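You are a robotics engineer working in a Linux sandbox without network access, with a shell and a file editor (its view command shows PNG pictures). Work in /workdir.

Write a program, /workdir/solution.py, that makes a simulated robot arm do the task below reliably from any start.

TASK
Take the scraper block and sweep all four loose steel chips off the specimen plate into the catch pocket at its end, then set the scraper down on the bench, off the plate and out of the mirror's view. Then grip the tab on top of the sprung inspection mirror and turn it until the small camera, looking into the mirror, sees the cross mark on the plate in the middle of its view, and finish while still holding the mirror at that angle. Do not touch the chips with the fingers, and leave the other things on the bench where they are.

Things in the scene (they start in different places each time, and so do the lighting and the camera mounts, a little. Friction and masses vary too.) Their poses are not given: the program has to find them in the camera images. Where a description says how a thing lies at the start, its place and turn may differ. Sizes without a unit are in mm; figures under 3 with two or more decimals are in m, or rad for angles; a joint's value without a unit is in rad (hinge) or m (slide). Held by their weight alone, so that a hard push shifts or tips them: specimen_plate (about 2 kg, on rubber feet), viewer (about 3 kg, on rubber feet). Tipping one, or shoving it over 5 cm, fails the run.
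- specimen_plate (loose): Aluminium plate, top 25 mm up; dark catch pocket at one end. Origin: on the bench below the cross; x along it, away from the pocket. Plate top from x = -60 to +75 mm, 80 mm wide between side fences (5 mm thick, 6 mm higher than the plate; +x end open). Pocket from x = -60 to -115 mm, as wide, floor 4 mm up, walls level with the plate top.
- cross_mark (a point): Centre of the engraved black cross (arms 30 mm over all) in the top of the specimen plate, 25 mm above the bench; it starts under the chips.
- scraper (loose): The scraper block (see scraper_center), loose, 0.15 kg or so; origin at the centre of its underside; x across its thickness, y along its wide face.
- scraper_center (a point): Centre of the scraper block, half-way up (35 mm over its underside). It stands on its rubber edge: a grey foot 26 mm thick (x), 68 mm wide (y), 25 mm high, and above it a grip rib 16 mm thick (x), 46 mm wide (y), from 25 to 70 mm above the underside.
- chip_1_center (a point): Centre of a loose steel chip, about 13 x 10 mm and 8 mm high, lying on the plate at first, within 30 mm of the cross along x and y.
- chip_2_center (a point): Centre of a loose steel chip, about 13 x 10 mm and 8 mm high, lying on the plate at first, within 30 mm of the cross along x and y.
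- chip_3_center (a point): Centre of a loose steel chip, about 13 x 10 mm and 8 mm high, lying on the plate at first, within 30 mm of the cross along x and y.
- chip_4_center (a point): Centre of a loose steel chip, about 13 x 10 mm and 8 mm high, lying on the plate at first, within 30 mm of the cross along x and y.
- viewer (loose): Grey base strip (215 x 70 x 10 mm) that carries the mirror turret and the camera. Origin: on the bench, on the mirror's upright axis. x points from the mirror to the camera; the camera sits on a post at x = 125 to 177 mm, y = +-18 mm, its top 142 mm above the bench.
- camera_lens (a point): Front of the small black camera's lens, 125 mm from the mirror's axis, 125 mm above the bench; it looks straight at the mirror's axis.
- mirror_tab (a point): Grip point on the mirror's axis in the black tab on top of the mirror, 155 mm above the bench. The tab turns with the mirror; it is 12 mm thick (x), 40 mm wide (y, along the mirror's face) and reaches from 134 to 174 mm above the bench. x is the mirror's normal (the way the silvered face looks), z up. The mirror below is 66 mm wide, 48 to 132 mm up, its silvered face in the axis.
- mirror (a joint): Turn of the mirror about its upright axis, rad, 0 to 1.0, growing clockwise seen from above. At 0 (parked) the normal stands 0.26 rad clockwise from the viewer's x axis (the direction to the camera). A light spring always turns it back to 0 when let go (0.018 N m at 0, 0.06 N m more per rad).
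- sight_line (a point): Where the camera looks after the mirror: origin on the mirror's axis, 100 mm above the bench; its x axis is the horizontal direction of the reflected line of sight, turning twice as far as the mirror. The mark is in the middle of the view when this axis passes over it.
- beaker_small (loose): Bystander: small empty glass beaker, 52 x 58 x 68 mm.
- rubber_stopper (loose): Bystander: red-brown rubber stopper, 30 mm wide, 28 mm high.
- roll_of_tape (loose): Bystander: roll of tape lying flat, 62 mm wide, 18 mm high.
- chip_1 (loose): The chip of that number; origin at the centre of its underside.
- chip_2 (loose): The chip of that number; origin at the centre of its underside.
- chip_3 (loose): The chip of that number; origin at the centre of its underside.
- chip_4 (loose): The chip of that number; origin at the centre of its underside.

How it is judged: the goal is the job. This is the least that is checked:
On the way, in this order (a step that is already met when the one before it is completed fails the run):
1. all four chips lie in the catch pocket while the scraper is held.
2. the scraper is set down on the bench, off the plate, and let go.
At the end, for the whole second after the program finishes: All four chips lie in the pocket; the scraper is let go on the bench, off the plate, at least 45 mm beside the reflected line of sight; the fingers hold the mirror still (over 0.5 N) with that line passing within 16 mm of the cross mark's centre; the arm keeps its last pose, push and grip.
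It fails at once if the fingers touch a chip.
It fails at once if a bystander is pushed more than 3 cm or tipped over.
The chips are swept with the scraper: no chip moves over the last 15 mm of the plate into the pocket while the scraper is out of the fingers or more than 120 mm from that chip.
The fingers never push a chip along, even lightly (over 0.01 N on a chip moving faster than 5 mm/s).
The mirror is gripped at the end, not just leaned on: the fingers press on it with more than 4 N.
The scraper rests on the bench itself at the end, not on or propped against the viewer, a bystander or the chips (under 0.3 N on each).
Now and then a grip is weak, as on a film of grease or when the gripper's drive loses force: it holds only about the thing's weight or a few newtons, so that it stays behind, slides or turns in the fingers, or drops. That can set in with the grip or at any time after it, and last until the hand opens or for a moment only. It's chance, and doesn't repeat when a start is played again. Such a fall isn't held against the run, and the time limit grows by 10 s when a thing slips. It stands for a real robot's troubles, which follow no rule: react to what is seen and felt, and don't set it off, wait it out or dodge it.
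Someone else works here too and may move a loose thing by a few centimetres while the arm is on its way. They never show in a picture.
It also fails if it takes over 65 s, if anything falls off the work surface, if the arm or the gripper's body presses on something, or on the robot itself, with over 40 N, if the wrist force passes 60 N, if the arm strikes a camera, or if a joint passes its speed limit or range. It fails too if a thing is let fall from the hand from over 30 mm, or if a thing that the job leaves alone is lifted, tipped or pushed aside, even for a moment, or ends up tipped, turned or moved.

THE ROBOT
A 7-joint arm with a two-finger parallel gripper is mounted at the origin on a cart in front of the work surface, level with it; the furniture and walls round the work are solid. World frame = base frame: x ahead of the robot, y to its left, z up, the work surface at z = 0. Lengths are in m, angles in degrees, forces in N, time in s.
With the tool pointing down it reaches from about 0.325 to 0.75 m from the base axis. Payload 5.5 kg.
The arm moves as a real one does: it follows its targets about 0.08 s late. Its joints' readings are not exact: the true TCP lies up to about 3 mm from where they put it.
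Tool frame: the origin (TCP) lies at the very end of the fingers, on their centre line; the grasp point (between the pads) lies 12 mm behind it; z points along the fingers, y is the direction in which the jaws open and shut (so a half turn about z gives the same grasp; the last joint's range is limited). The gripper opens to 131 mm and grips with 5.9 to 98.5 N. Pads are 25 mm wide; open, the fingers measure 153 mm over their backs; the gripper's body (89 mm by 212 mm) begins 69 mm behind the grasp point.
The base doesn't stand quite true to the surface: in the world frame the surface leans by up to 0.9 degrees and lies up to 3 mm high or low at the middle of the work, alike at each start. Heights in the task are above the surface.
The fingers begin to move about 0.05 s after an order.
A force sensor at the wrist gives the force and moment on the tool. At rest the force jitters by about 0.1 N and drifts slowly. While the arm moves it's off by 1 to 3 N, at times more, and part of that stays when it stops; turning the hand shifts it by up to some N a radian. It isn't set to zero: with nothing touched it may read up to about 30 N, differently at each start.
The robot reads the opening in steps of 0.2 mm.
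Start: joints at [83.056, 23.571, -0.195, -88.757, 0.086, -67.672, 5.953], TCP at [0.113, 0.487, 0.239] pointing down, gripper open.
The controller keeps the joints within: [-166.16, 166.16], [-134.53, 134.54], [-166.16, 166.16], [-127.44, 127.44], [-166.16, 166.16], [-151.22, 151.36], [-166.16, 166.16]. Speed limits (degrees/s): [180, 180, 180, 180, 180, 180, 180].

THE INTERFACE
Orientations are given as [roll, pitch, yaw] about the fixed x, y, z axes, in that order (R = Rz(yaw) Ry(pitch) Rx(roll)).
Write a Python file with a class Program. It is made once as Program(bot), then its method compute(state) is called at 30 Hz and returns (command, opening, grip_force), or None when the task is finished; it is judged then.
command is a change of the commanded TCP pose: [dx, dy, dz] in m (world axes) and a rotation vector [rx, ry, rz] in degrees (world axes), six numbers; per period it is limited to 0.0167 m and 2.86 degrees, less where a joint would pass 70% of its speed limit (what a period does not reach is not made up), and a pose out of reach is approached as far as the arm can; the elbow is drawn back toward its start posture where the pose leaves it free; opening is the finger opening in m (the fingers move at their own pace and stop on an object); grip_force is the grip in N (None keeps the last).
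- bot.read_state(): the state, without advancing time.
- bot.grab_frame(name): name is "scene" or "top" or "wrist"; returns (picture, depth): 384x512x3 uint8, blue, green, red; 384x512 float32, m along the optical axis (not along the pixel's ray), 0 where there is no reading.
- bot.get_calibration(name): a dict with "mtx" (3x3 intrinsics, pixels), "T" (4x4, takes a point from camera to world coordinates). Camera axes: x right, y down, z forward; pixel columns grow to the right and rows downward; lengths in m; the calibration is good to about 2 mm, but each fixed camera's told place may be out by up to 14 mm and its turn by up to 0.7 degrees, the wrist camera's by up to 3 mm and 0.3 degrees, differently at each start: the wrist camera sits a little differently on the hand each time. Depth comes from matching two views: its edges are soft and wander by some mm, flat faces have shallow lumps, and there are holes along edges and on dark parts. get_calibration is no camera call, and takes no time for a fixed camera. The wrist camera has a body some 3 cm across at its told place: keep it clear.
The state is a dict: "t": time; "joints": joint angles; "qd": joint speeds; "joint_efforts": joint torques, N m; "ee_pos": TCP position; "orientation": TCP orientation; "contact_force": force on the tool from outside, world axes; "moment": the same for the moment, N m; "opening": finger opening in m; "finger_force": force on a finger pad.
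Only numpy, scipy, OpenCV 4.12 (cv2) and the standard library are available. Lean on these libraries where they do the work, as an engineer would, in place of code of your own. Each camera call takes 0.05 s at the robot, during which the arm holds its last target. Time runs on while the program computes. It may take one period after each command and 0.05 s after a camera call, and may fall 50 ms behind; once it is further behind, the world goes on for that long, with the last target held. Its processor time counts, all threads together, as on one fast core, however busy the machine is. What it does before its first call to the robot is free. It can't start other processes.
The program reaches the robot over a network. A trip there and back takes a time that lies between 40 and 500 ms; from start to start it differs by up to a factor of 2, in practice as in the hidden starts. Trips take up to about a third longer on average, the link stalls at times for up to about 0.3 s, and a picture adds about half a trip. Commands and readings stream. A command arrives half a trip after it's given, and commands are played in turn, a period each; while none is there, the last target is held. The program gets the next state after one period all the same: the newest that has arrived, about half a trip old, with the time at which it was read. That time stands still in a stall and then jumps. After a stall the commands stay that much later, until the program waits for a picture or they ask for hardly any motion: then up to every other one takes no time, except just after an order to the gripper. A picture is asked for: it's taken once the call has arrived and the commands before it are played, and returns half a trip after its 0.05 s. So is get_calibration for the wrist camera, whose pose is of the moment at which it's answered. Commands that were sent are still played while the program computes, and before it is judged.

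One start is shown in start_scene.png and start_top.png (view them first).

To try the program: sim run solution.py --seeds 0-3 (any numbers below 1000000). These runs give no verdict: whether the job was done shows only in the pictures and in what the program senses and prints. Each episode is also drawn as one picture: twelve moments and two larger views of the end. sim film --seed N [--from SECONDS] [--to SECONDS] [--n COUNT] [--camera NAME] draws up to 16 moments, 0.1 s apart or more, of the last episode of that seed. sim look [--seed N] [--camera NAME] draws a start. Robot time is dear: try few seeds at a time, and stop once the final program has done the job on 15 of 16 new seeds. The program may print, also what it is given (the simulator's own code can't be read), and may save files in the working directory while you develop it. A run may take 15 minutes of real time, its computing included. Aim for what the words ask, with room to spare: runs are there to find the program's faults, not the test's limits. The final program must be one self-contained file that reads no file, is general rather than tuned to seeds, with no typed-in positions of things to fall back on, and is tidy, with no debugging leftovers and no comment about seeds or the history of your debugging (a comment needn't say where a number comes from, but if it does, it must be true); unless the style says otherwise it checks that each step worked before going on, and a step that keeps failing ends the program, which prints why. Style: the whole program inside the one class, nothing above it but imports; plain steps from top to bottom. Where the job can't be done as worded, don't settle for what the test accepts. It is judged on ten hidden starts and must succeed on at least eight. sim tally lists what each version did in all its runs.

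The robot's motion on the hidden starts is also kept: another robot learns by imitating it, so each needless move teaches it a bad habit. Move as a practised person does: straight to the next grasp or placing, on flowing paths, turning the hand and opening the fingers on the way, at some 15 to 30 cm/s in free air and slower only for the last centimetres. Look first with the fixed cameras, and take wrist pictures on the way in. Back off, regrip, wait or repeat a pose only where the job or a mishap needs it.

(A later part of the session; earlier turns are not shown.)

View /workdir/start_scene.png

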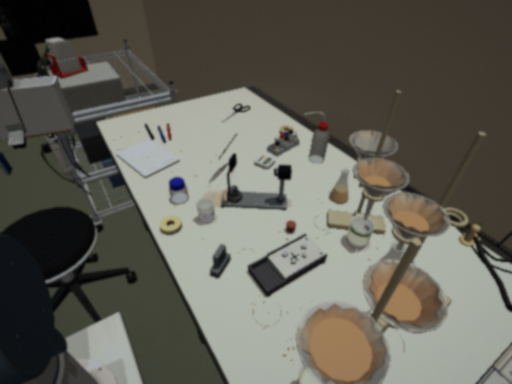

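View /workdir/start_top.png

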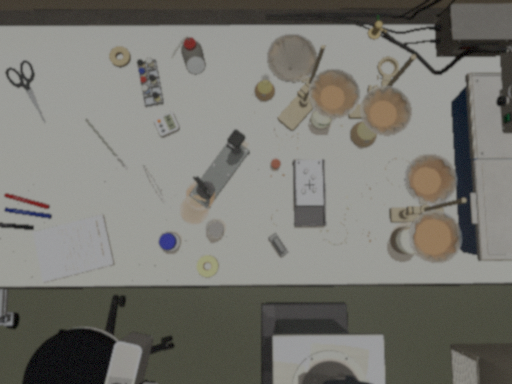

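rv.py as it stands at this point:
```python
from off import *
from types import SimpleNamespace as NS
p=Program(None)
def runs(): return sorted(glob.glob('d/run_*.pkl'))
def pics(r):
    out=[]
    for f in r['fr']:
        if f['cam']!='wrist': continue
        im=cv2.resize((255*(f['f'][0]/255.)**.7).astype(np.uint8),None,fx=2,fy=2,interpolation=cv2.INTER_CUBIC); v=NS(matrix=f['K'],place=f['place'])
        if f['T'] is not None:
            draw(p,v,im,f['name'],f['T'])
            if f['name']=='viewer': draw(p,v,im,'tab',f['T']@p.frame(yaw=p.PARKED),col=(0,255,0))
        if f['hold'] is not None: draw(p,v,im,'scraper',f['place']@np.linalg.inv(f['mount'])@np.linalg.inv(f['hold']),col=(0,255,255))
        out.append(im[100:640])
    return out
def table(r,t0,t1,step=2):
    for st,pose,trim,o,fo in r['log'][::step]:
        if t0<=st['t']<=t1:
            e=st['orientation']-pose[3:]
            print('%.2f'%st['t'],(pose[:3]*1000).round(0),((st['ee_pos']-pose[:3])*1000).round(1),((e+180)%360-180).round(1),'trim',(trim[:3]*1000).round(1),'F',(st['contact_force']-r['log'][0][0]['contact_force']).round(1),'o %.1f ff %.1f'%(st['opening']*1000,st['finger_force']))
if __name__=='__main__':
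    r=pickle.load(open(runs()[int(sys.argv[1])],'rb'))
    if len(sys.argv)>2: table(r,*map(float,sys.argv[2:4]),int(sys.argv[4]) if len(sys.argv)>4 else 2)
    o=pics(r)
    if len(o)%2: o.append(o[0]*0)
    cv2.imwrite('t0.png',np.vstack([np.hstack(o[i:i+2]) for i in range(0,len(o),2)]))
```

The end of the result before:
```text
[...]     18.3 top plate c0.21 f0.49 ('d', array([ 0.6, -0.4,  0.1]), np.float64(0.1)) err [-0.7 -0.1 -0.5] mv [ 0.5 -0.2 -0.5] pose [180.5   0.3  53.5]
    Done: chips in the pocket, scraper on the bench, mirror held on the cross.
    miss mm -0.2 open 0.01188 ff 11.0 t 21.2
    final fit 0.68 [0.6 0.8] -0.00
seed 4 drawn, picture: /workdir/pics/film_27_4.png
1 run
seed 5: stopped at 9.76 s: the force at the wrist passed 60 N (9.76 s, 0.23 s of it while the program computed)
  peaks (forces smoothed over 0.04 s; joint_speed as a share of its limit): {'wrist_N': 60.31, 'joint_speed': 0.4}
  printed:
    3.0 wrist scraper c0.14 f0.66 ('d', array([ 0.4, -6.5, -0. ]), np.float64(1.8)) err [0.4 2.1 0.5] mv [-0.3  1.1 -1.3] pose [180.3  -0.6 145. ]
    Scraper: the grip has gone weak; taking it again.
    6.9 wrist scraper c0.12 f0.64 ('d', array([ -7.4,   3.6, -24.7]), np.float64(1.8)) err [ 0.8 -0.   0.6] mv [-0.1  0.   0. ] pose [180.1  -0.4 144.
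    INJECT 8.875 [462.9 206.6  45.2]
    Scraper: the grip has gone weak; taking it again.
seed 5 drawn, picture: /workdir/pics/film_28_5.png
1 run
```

```bash
cd /workdir; python3 rv.py -2 3.9 16 3 | cut -c1-170; sim film --seed 2 --from 5.1 --to 6.3 --n 8 --camera wrist;  sim film --seed 5 --from 4.4 --to 9.8 --n 16 --camera wrist
```

View /workdir/t0.png

```text
3.94 [387. 312.  36.] [-0.2 -0.5  0.2] [ 0.  0. -0.] trim [-0.5 -0.2  0.6] F [-1.4  0.2 -0.4] o 32.7 ff 0.0
4.05 [387. 312.  37.] [-0.5 -0.7 -0.9] [ 0.  0. -0.] trim [-0.4 -0.1  0.6] F [-0.3  0.8 -1.4] o 16.0 ff 15.0
4.14 [387. 312.  42.] [-0.5 -0.6 -6.3] [0. 0. 0.] trim [-0.3  0.   0.6] F [-0.7  0.2 -0.4] o 16.0 ff 15.0
4.24 [387. 312.  55.] [ -1.4  -1.4 -18.7] [0.2 0.1 0. ] trim [-0.1  0.3  0.6] F [ 0.   0.4 -0.1] o 16.0 ff 5.9
4.35 [387. 312.  55.] [ -3.9  -3.7 -12.7] [ 0.7  0.3 -0. ] trim [-0.1  0.3  0.6] F [-1.8 -1.6 -3.1] o 16.5 ff 0.2
4.45 [387. 312.  54.] [ 0.9  0.2 -0.1] [-0.1  0.   0. ] trim [-0.1  0.3  0.6] F [0.5 1.2 1.4] o 16.7 ff 0.0
4.54 [387. 312.  53.] [0.5 0.4 2.4] [-0.1 -0.   0. ] trim [-0.1  0.3  0.6] F [-1.6 -0.1 -0.2] o 16.7 ff 0.1
4.63 [387. 312.  48.] [0.4 0.8 6.8] [-0.1 -0.1  0. ] trim [-0.2  0.1  0.5] F [-0.9  0.1  0.3] o 16.7 ff 0.1
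4.74 [387. 312.  43.] [ 0.8  1.2 11.5] [-0.2 -0.1  0. ] trim [-0.4 -0.1  0.5] F [-1.8 -1.1  1.7] o 16.7 ff 0.3
4.84 [387. 312.  38.] [ 1.3  1.7 11.3] [-0.2 -0.1  0. ] trim [-0.9 -0.5  0.6] F [-6.5 -2.3 11.8] o 16.3 ff 4.7
4.94 [387. 312.  36.] [0.7 1.3 7.4] [-0.1 -0.1  0. ] trim [-1.3 -0.8  0.9] F [-5.4 -1.  11.3] o 16.2 ff 4.7
5.05 [387. 312.  36.] [0.1 0.7 3.7] [ 0. -0.  0.] trim [-1.5 -1.   1.2] F [-5.8 -0.9 10. ] o 16.0 ff 4.7
5.15 [387. 312.  36.] [0.  0.6 2.9] [ 0. -0.  0.] trim [-1.7 -1.2  1.5] F [-5.8 -0.8  9.9] o 16.0 ff 5.9
5.25 [387. 312.  36.] [0.4 0.8 2.7] [-0.1 -0.  -0. ] trim [-1.8 -1.3  1.7] F [-1.4 -1.1  0.3] o 18.6 ff 0.0
5.53 [387. 312.  36.] [-0.7 -0.7  2.2] [ 0.  0. -0.] trim [-1.8 -1.3  1.7] F [-1.  -0.2  0. ] o 44.9 ff 0.0
5.63 [387. 312.  36.] [-0.8 -1.   1.9] [ 0.1  0.1 -0.1] trim [-1.5 -1.1  1.3] F [-1.5 -0.   0. ] o 45.0 ff 0.0
5.72 [387. 311.  36.] [-0.7 -0.8  1.4] [ 0.1  0.1 -0.1] trim [-1.3 -0.9  1. ] F [-0.7 -0.5  0.4] o 45.0 ff 0.0
5.83 [387. 311.  36.] [-0.8 -0.8  0.7] [ 0.1  0.1 -0.1] trim [-1.1 -0.7  0.8] F [-1.  -0.3 -0.2] o 45.0 ff 0.0
5.92 [387. 311.  36.] [-0.8 -0.9  0.4] [ 0.1  0.1 -0. ] trim [-0.9 -0.5  0.6] F [-0.8 -0.1  0.3] o 45.0 ff 0.0
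6.03 [387. 311.  36.] [-0.6 -0.7  0.2] [0.  0.1 0. ] trim [-0.8 -0.3  0.6] F [-0.9  0.   0. ] o 42.2 ff 0.0
6.12 [387. 311.  36.] [-0.8 -0.7 -0. ] [0.1 0.  0. ] trim [-0.6 -0.1  0.5] F [-1.1  0.1 -0.1] o 25.1 ff 0.0
6.23 [387. 311.  38.] [-0.9 -0.8 -2. ] [0.1 0.  0. ] trim [-0.4  0.   0.6] F [-1.6 -0.6 -0.5] o 16.0 ff 15.0
6.33 [387. 311.  45.] [-0.9 -0.7 -9.8] [0.1 0.  0. ] trim [-0.2  0.2  0.6] F [-0.9  0.5  0.4] o 16.0 ff 15.0
6.43 [387. 311.  55.] [ -2.6  -2.4 -18.2] [0.4 0.2 0. ] trim [-0.   0.4  0.7] F [-1.4  0.1 -2.4] o 16.0 ff 4.5
6.53 [387. 311.  55.] [-3.1 -3.  -7.9] [0.5 0.3 0. ] trim [-0.   0.4  0.7] F [-4.6 -2.3 -0.1] o 16.0 ff 4.2
6.62 [387. 311.  54.] [1.1 0.7 1.1] [-0.2 -0.   0. ] trim [-0.   0.4  0.7] F [-0.8  0.8  1.3] o 16.0 ff 4.2
6.72 [387. 311.  51.] [0.9 0.7 3.7] [-0.2 -0.1  0. ] trim [-0.2  0.3  0.6] F [-0.3  0.8 -0.5] o 16.0 ff 6.0
6.83 [387. 311.  46.] [0.7 0.8 8.5] [-0.1 -0.1  0. ] trim [-0.4  0.1  0.5] F [-0.8  0.2  1.9] o 16.0 ff 6.0
6.92 [387. 311.  41.] [ 0.9  1.2 12.7] [-0.2 -0.1  0. ] trim [-0.7 -0.1  0.8] F [-5.3 -1.7 13.2] o 16.0 ff 6.0
7.03 [387. 311.  37.] [ 1.1  1.9 11.3] [-0.2 -0.1  0. ] trim [-1.1 -0.5  1.1] F [-5.3 -2.2 11.8] o 16.2 ff 6.0
7.12 [387. 311.  36.] [0.5 1.7 7.6] [-0.1 -0.1  0. ] trim [-1.5 -0.9  1.4] F [-6.5 -0.8 12. ] o 16.0 ff 6.0
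7.22 [387. 311.  36.] [0.3 1.4 4.9] [-0.1 -0.1  0. ] trim [-1.7 -1.2  1.7] F [-4.8 -0.4 11.3] o 16.0 ff 6.0
7.33 [387. 311.  36.] [0.3 1.4 4.5] [-0.1 -0.1  0. ] trim [-1.9 -1.6  2.1] F [-3.9 -0.4 10.4] o 16.0 ff 6.0
7.42 [387. 311.  36.] [0.5 1.2 4.1] [-0.1 -0.1  0. ] trim [-2.1 -1.9  2.2] F [-1.2  0.7 -0.4] o 21.1 ff 0.0
7.75 [387. 311.  36.] [-1.3 -1.4  2.3] [ 0.1  0.1 -0.1] trim [-2.  -1.7  1.8] F [-1.1  0.3 -0.2] o 44.9 ff 0.0
7.86 [388. 311.  36.] [-1.7 -1.6  2. ] [ 0.1  0.1 -0.2] trim [-1.6 -1.3  1.4] F [-0.8  0.1  0.1] o 45.0 ff 0.0
7.95 [388. 311.  35.] [-1.8 -1.5  1.6] [ 0.1  0.1 -0.3] trim [-1.3 -1.   1. ] F [-0.9  0.3  0.1] o 45.0 ff 0.0
8.05 [388. 311.  35.] [-2.  -1.5  0.9] [ 0.1  0.2 -0.2] trim [-0.9 -0.6  0.8] F [-0.9  0.5 -0.4] o 45.0 ff 0.0
8.16 [388. 311.  35.] [-2.1 -1.6  0.3] [ 0.2  0.2 -0.1] trim [-0.5 -0.2  0.7] F [-1.2  0.2  0. ] o 45.0 ff 0.0
8.26 [388. 311.  35.] [-1.6 -2.1 -0. ] [ 0.2  0.2 -0.1] trim [-0.1  0.3  0.7] F [-0.6 -0.2  0.1] o 42.2 ff 0.0
8.35 [388. 311.  35.] [-1.2 -2.5 -0.2] [ 0.1  0.2 -0.1] trim [0.2 0.9 0.8] F [-1.7 -0.7  0.5] o 25.1 ff 0.0
8.45 [388. 311.  37.] [ 0.  -1.8 -1.8] [ 0.1  0.1 -0.2] trim [0.3 1.4 0.8] F [-1.9 -0.5 -1. ] o 16.0 ff 15.0
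8.56 [388. 311.  45.] [ 0.7 -0.4 -9.3] [-0.   0.  -0.1] trim [0.1 1.6 0.8] F [-1.  -0.4 -1.4] o 16.0 ff 15.0
8.66 [388. 311.  60.] [ -0.4   0.1 -22.7] [ 0.2  0.  -0.1] trim [0.  1.5 0.8] F [-0.7 -1.  -3.8] o 16.0 ff 15.0
8.75 [390. 307.  74.] [ -3.9   2.9 -28.5] [0.4 0.1 0.5] trim [0.  1.5 0.8] F [-0.  -0.1 -2.1] o 16.0 ff 15.0
8.86 [397. 294.  83.] [ -9.3  17.4 -18.4] [ 0.1 -0.2  2.3] trim [0.  1.5 0.8] F [-2.4  0.4 -2.9] o 15.8 ff 15.0
8.96 [408. 274.  85.] [-17.6  35.5  -7.1] [-0.  -0.4  4.7] trim [0.  1.5 0.8] F [-3.   1.1 -0.7] o 15.8 ff 15.0
9.06 [421. 250.  85.] [-20.2  41.1  -0.7] [-0.1 -0.4  5.5] trim [0.  1.5 0.8] F [-3.6 -0.5 -0.1] o 15.8 ff 15.0
9.15 [434. 226.  85.] [-20.4  42.4   0.5] [-0.1 -0.3  5.7] trim [0.  1.5 0.8] F [ 0.3  0.1 -1.1] o 15.8 ff 15.0
9.25 [447. 203.  85.] [-20.1  41.7   1.9] [-0.2 -0.4  5.7] trim [0.  1.5 0.8] F [-0.5 -0.2 -1.2] o 15.8 ff 15.0
9.35 [460. 179.  85.] [-19.6  41.7   3.1] [-0.3 -0.4  5.6] trim [0.  1.5 0.8] F [ 0.2  0.1 -1.5] o 15.8 ff 15.0
9.45 [472. 155.  85.] [-19.6  41.7   3.1] [-0.3 -0.4  5.6] trim [0.  1.5 0.8] F [-0.3  0.4  0.1] o 15.8 ff 15.0
9.56 [485. 132.  85.] [-18.5  39.6   2.9] [-0.3 -0.4  5.4] trim [0.  1.5 0.8] F [ 1.6 -0.9 -2. ] o 15.8 ff 15.0
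9.66 [498. 108.  85.] [-24.3  49.1   2.7] [-0.2 -0.4  6.9] trim [0.  1.5 0.8] F [-1.4  2.  -0.7] o 15.8 ff 15.0
9.75 [511.  84.  85.] [-25.3  54.    2.7] [-0.2 -0.6  7.3] trim [0.  1.5 0.8] F [-1.   4.3  5.2] o 16.0 ff 15.1
9.84 [522.  63.  84.] [-23.7  52.6   2.9] [-0.3 -0.6  7.2] trim [0.  1.5 0.8] F [0.3 4.7 1.1] o 15.8 ff 15.0
9.94 [530.  49.  84.] [-18.9  42.5   2.7] [-0.3 -0.6  5.8] trim [0.  1.5 0.8] F [-0.5  5.2 -0.8] o 15.8 ff 15.0
10.05 [534.  43.  84.] [-9.9 25.   2.5] [-0.3 -0.5  3.3] trim [0.  1.5 0.8] F [ 0.5  4.9 -0. ] o 15.8 ff 15.0
10.16 [535.  41.  84.] [-3.3  9.5  2.1] [-0.2 -0.4  1.1] trim [0.  1.5 0.8] F [-0.5  1.9 -1.4] o 15.8 ff 15.0
10.26 [535.  41.  84.] [-0.8  1.7  1.5] [-0.1 -0.3 -0.1] trim [-0.   1.5  0.5] F [-0.6 -0.4 -2.6] o 15.8 ff 15.0
10.82 [535.  41.  84.] [0.8 1.5 0.5] [-0.1 -0.1  0. ] trim [-0.2  1.3  0.3] F [ 0.1 -0.2 -1.4] o 15.8 ff 15.0
10.92 [535.  40.  84.] [0.2 1.6 0.1] [-0.1 -0.1  0. ] trim [-0.4  1.2  0.3] F [ 0.1 -0.  -1.7] o 15.8 ff 15.0
11.01 [540.  39.  84.] [-3.6  3.4 -0.2] [-0.1 -0.   0.1] trim [-0.8  1.   0.3] F [ 0.3  0.1 -1.6] o 15.8 ff 15.0
11.11 [551.  34.  84.] [-14.3   7.2  -0.7] [0.  0.  0.1] trim [-1.   0.6  0.5] F [ 0.5  0.1 -2.1] o 15.8 ff 15.0
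11.22 [562.  30.  84.] [-20.8   8.4   0.1] [0.1 0.1 0.1] trim [-1.   0.6  0.6] F [-2.5  1.5 -3.3] o 15.8 ff 15.0
11.32 [569.  27.  84.] [-12.9   4.9   0.4] [-0.1  0.  -0.1] trim [-1.1  0.5  0.4] F [-1.2 -0.8 -1.4] o 15.8 ff 15.0
11.43 [570.  27.  84.] [-5.1  0.7 -0.6] [-0.   0.  -0.3] trim [-1.   0.7  0.5] F [ 1.3 -1.9 -3.5] o 15.8 ff 15.0
11.52 [570.  27.  84.] [-2.  -0.7 -1. ] [ 0.   0.  -0.2] trim [-0.9  1.   0.7] F [ 0.4 -0.5 -2.4] o 15.8 ff 15.0
11.62 [570.  27.  84.] [-1.2  0.4 -0.3] [0.1 0.  0.1] trim [-0.8  1.2  0.9] F [ 0.  -0.2 -0.9] o 16.0 ff 6.0
11.72 [570.  27.  81.] [-1.   1.5  1.8] [0.1 0.  0.3] trim [-0.9  1.   1.3] F [ 0.3 -0.2 -1.2] o 16.0 ff 6.0
11.82 [570.  27.  76.] [-0.5  1.7  6.4] [0.1 0.  0.2] trim [-0.7  0.6  1.3] F [-0.7 -0.2 -1.2] o 16.0 ff 6.0
11.93 [570.  27.  70.] [ 1.2  1.4 10.9] [-0.2 -0.1  0.1] trim [-0.8  0.2  1.3] F [ 1.  -0.5 -1.1] o 16.0 ff 6.0
12.03 [570.  27.  64.] [ 1.7  0.7 12.9] [-0.4 -0.2  0. ] trim [-1.2  0.   1.3] F [ 0.7 -0.8 -1.4] o 16.0 ff 6.0
12.12 [570.  27.  58.] [ 0.2  0.2 11.5] [-0.2 -0.1 -0. ] trim [-1.4 -0.1  1.3] F [ 0.8 -0.6 -1.7] o 16.0 ff 6.0
12.22 [570.  27.  52.] [-0.6  0.  11. ] [-0. -0. -0.] trim [-1.3 -0.1  1.3] F [ 0.2 -0.5 -1.2] o 16.0 ff 6.0
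12.32 [570.  27.  46.] [-0.8 -0.1 10.6] [ 0.  0. -0.] trim [-1.1 -0.1  1.3] F [ 0.4  0.4 -1.9] o 16.0 ff 6.0
12.42 [570.  27.  41.] [-0.7 -2.4 11.6] [ 0.   0.2 -0. ] trim [-1.1  0.1  1.7] F [-3.9 -3.7 10.7] o 16.0 ff 6.0
12.52 [570.  27.  36.] [-1.2 -3.1  9.9] [ 0.   0.2 -0.1] trim [-1.1  0.6  2.4] F [-3.7 -4.   9.5] o 16.2 ff 6.0
12.62 [570.  27.  34.] [-1.4 -2.6  6.6] [ 0.1  0.2 -0.1] trim [-1.   0.9  3.1] F [-3.  -3.9  7.8] o 16.0 ff 6.0
12.72 [570.  27.  34.] [-0.7 -1.5  3.9] [ 0.   0.1 -0. ] trim [-0.9  1.1  3.5] F [-1.3 -4.1  6.5] o 16.0 ff 6.0
12.82 [570.  27.  34.] [-0.6 -1.2  3.3] [-0.  0. -0.] trim [-0.9  1.2  3.9] F [-1.3 -4.   6.6] o 16.0 ff 6.0
12.93 [570.  27.  34.] [-0.5 -0.4  2.6] [ 0. -0. -0.] trim [-0.8  1.3  4.1] F [ 0.1 -0.3 -0. ] o 18.6 ff 0.0
13.22 [570.  27.  34.] [-1.1  1.3  1.6] [ 0.2 -0.1  0.1] trim [-0.5  1.1  4.1] F [ 0.4 -0.1  0.3] o 44.9 ff 0.0
13.32 [570.  26.  34.] [-0.6  2.4  1.5] [ 0.2 -0.1  0.2] trim [-0.3  0.8  3.8] F [ 0.6 -0.2 -0.1] o 45.0 ff 0.0
13.42 [569.  23.  34.] [0.5 3.9 1.9] [ 0.1 -0.   0.5] trim [0.  0.6 3.4] F [0.3 0.4 0.3] o 45.0 ff 0.0
13.51 [567.  21.  34.] [1.8 4.9 2.3] [ 0.  -0.1  0.6] trim [0.2 0.5 2.9] F [0.  0.8 0. ] o 45.0 ff 0.0
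13.62 [567.  20.  34.] [1.4 3.3 2.1] [-0.  -0.1  0.4] trim [0.3 0.4 2.3] F [-0.1  0.3 -0.6] o 45.0 ff 0.0
13.70 [567.  20.  34.] [0.8 1.8 1.9] [-0.  -0.1  0.2] trim [0.3 0.4 1.8] F [ 0.3 -0.2 -0.2] o 45.0 ff 0.0
13.81 [567.  20.  34.] [0.6 0.3 1.6] [-0.1 -0.1  0. ] trim [0.2 0.4 1.4] F [-0.1 -0.2  0. ] o 45.0 ff 0.0
13.91 [567.  20.  34.] [ 0.7 -0.6  1.6] [-0.1  0.  -0. ] trim [0.1 0.5 1. ] F [ 0.2 -0.1  0.4] o 38.4 ff 0.0
14.02 [567.  20.  34.] [ 0.7 -0.2  1.3] [-0.1  0.   0. ] trim [-0.1  0.6  0.7] F [-0.3 -0.7  2.6] o 25.9 ff 15.0
14.11 [567.  20.  34.] [ 0.8 -0.1  1.2] [-0.1  0.   0. ] trim [-0.3  0.7  0.8] F [-0.8 -0.4  7.3] o 25.9 ff 15.0
14.22 [567.  20.  34.] [ 0.8 -0.2  1.1] [-0.1  0.   0. ] trim [-0.6  0.7  1.1] F [-1.1 -0.3 11.8] o 25.9 ff 15.0
14.32 [567.  20.  34.] [ 0.7 -0.2  1.2] [-0.1 -0.   0. ] trim [-0.8  0.7  1.4] F [-0.1 -0.7  7.9] o 25.9 ff 15.0
14.42 [567.  20.  34.] [ 0.6 -0.1  1.3] [-0.1 -0.   0. ] trim [-0.9  0.6  1.5] F [ 1.3 -0.8  4.1] o 25.9 ff 15.0
14.51 [567.  20.  34.] [0.4 0.1 1.3] [-0.1 -0.   0. ] trim [-1.   0.6  1.3] F [ 1.1 -0.8  4.3] o 25.9 ff 15.0
14.62 [567.  20.  34.] [0.4 0.2 1.2] [-0. -0.  0.] trim [-1.1  0.5  1.4] F [ 1.2 -1.2  5.7] o 25.9 ff 15.0
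14.72 [567.  20.  34.] [0.4 0.2 1.2] [-0. -0.  0.] trim [-1.1  0.3  1.5] F [ 1.1 -1.2  6.2] o 25.9 ff 15.0
14.82 [567.  20.  34.] [0.4 0.2 1.2] [-0. -0.  0.] trim [-1.1  0.2  1.6] F [ 0.8 -0.9  5.5] o 25.9 ff 15.0
14.91 [567.  20.  35.] [0.4 0.2 0.7] [-0. -0.  0.] trim [-1.2  0.1  1.7] F [ 0.8 -0.7  4.8] o 25.9 ff 15.0
15.01 [567.  20.  38.] [ 0.3  0.2 -2.9] [-0. -0.  0.] trim [-1.3  0.1  1.8] F [ 0.9 -0.9  3.5] o 25.9 ff 15.0
15.10 [567.  20.  47.] [ -1.    0.5 -11. ] [ 0.1 -0.   0. ] trim [-1.2 -0.   1.8] F [ 0.1  0.9 -1.5] o 25.9 ff 15.0
15.22 [567.  20.  58.] [ -3.2   0.4 -16.9] [0.4 0.1 0. ] trim [-0.6 -0.2  1.8] F [ 0.8  0.1 -2.6] o 25.9 ff 15.0
15.31 [567.  20.  68.] [ -4.8  -0.4 -17.7] [0.5 0.2 0. ] trim [ 0.1 -0.1  1.6] F [-2.  -0.1 -3.3] o 25.9 ff 15.0
15.41 [567.  20.  73.] [-1.3 -0.5 -9.8] [ 0.1  0.1 -0. ] trim [ 0.6 -0.   1.5] F [ 0.6 -1.   0.4] o 25.9 ff 15.0
15.51 [567.  20.  74.] [ 0.9 -0.2 -1.7] [-0.2 -0.1 -0. ] trim [0.5 0.1 1.5] F [ 0.3 -0.3 -0.6] o 25.9 ff 15.0
15.61 [567.  20.  74.] [ 1.  -0.   1.3] [-0.2 -0.1 -0. ] trim [0.3 0.1 1.4] F [ 0.7 -0.3 -1.3] o 25.9 ff 15.0
picture: /workdir/pics/part_1_2.png
picture: /workdir/pics/part_2_5.png
```

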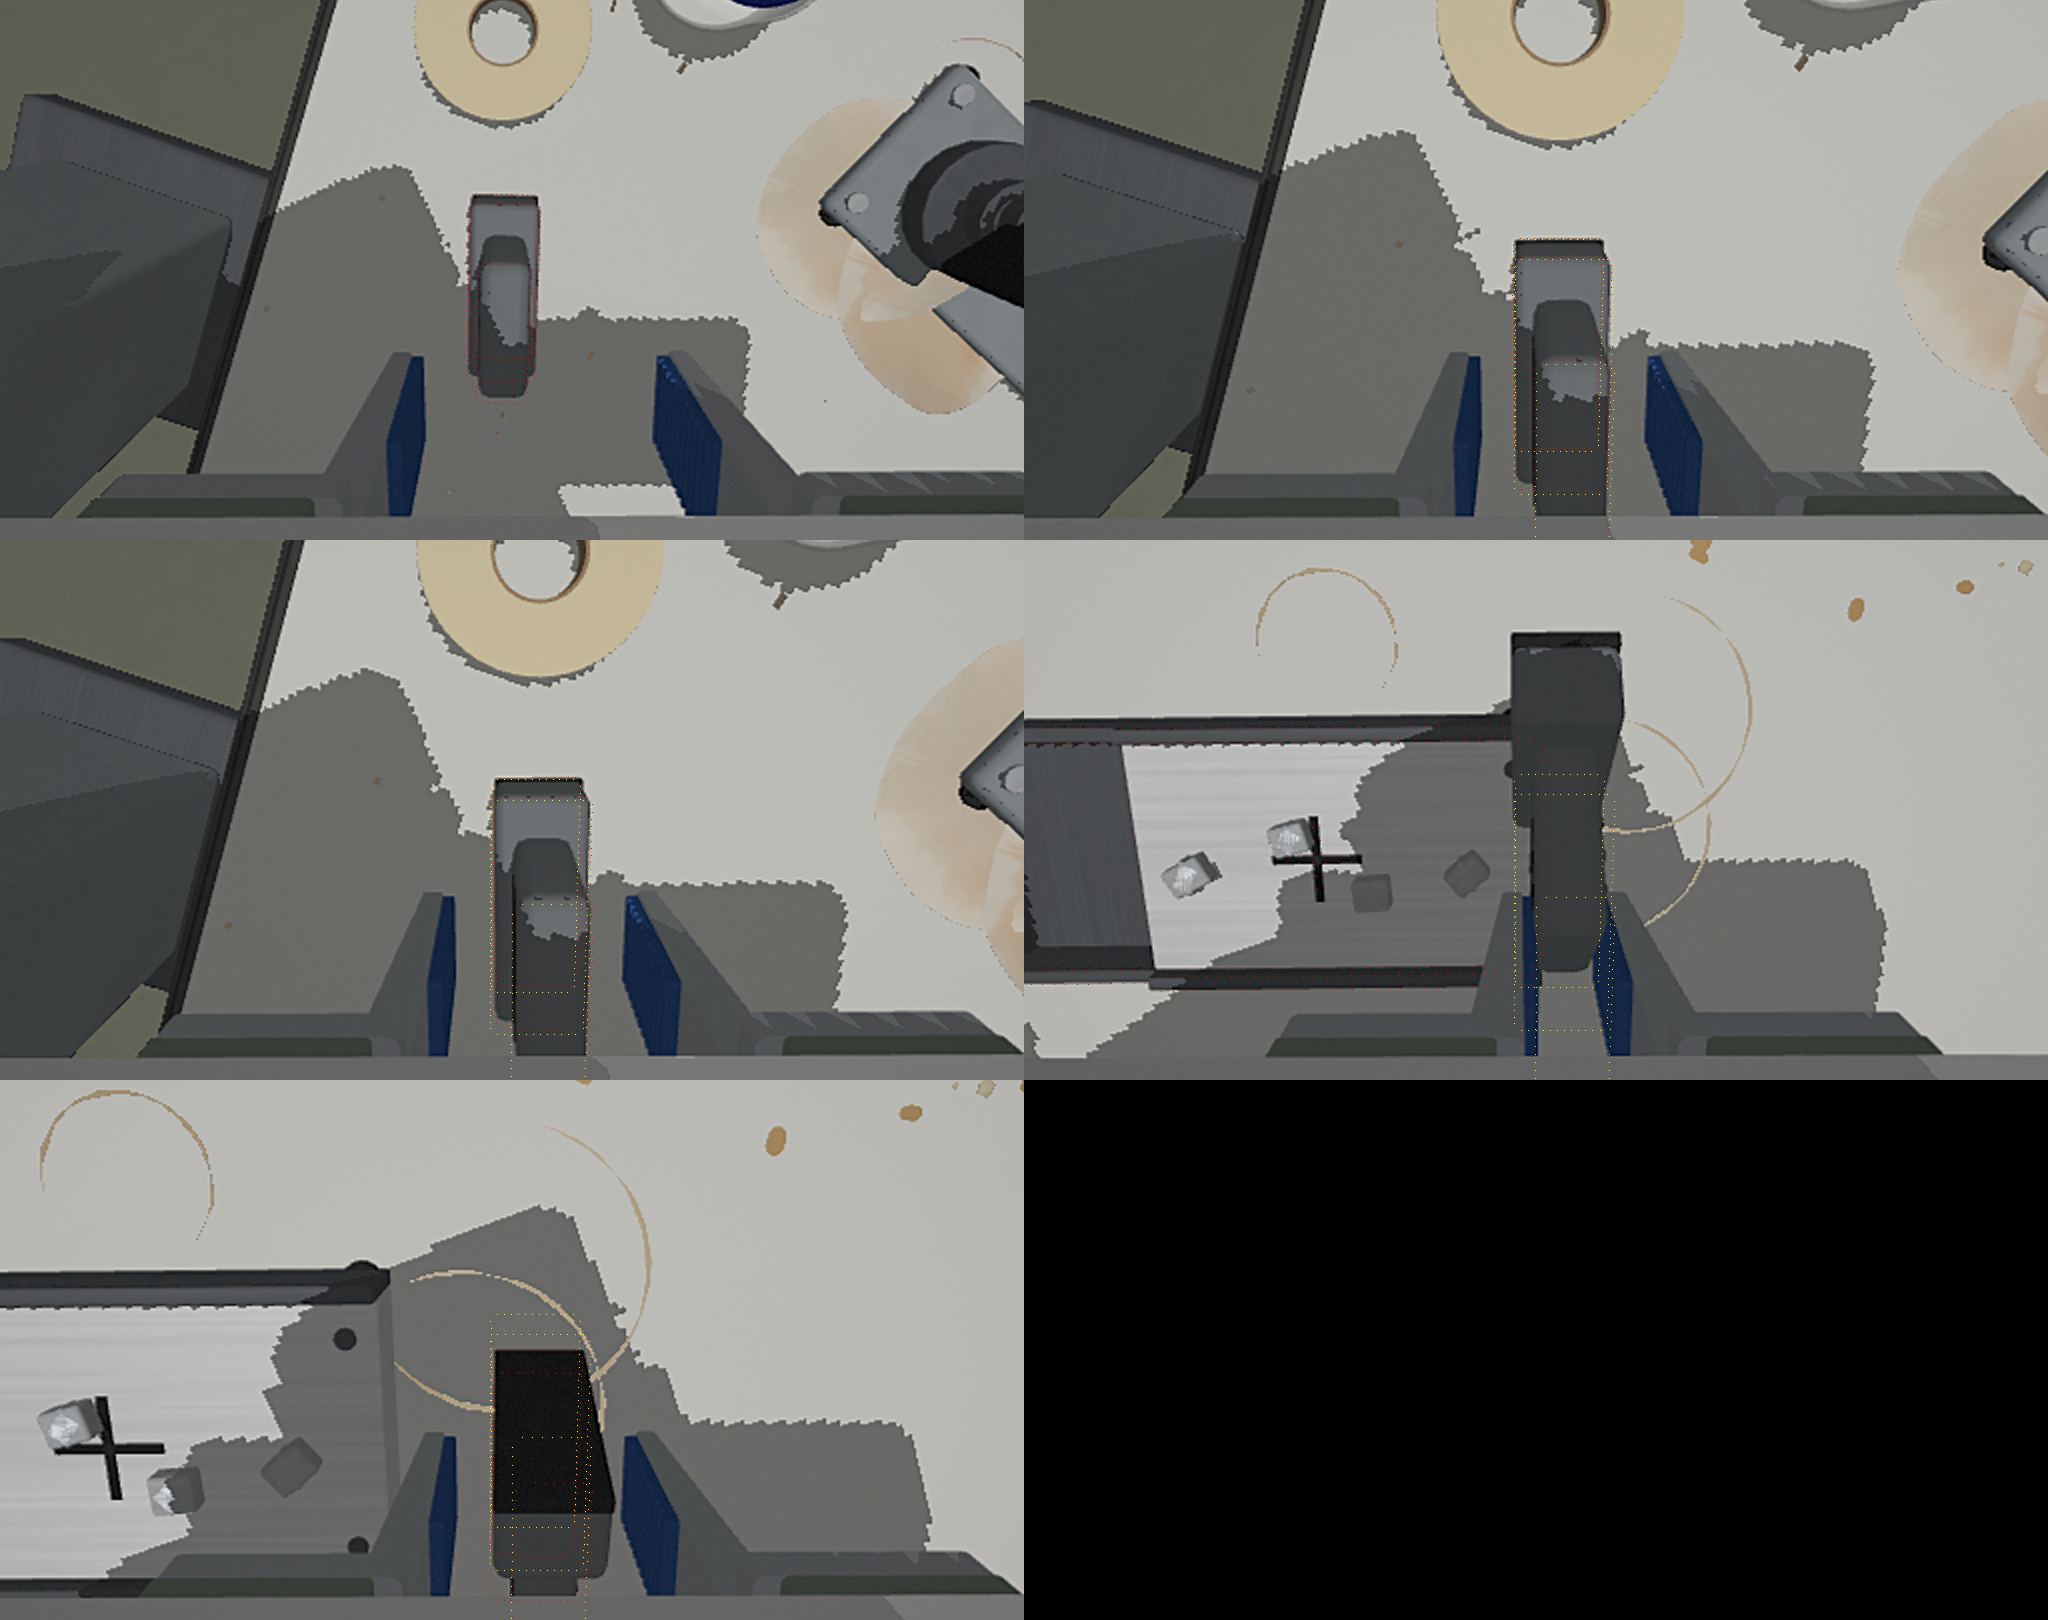

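View /workdir/pics/part_1_2.png

View /workdir/pics/part_2_5.png

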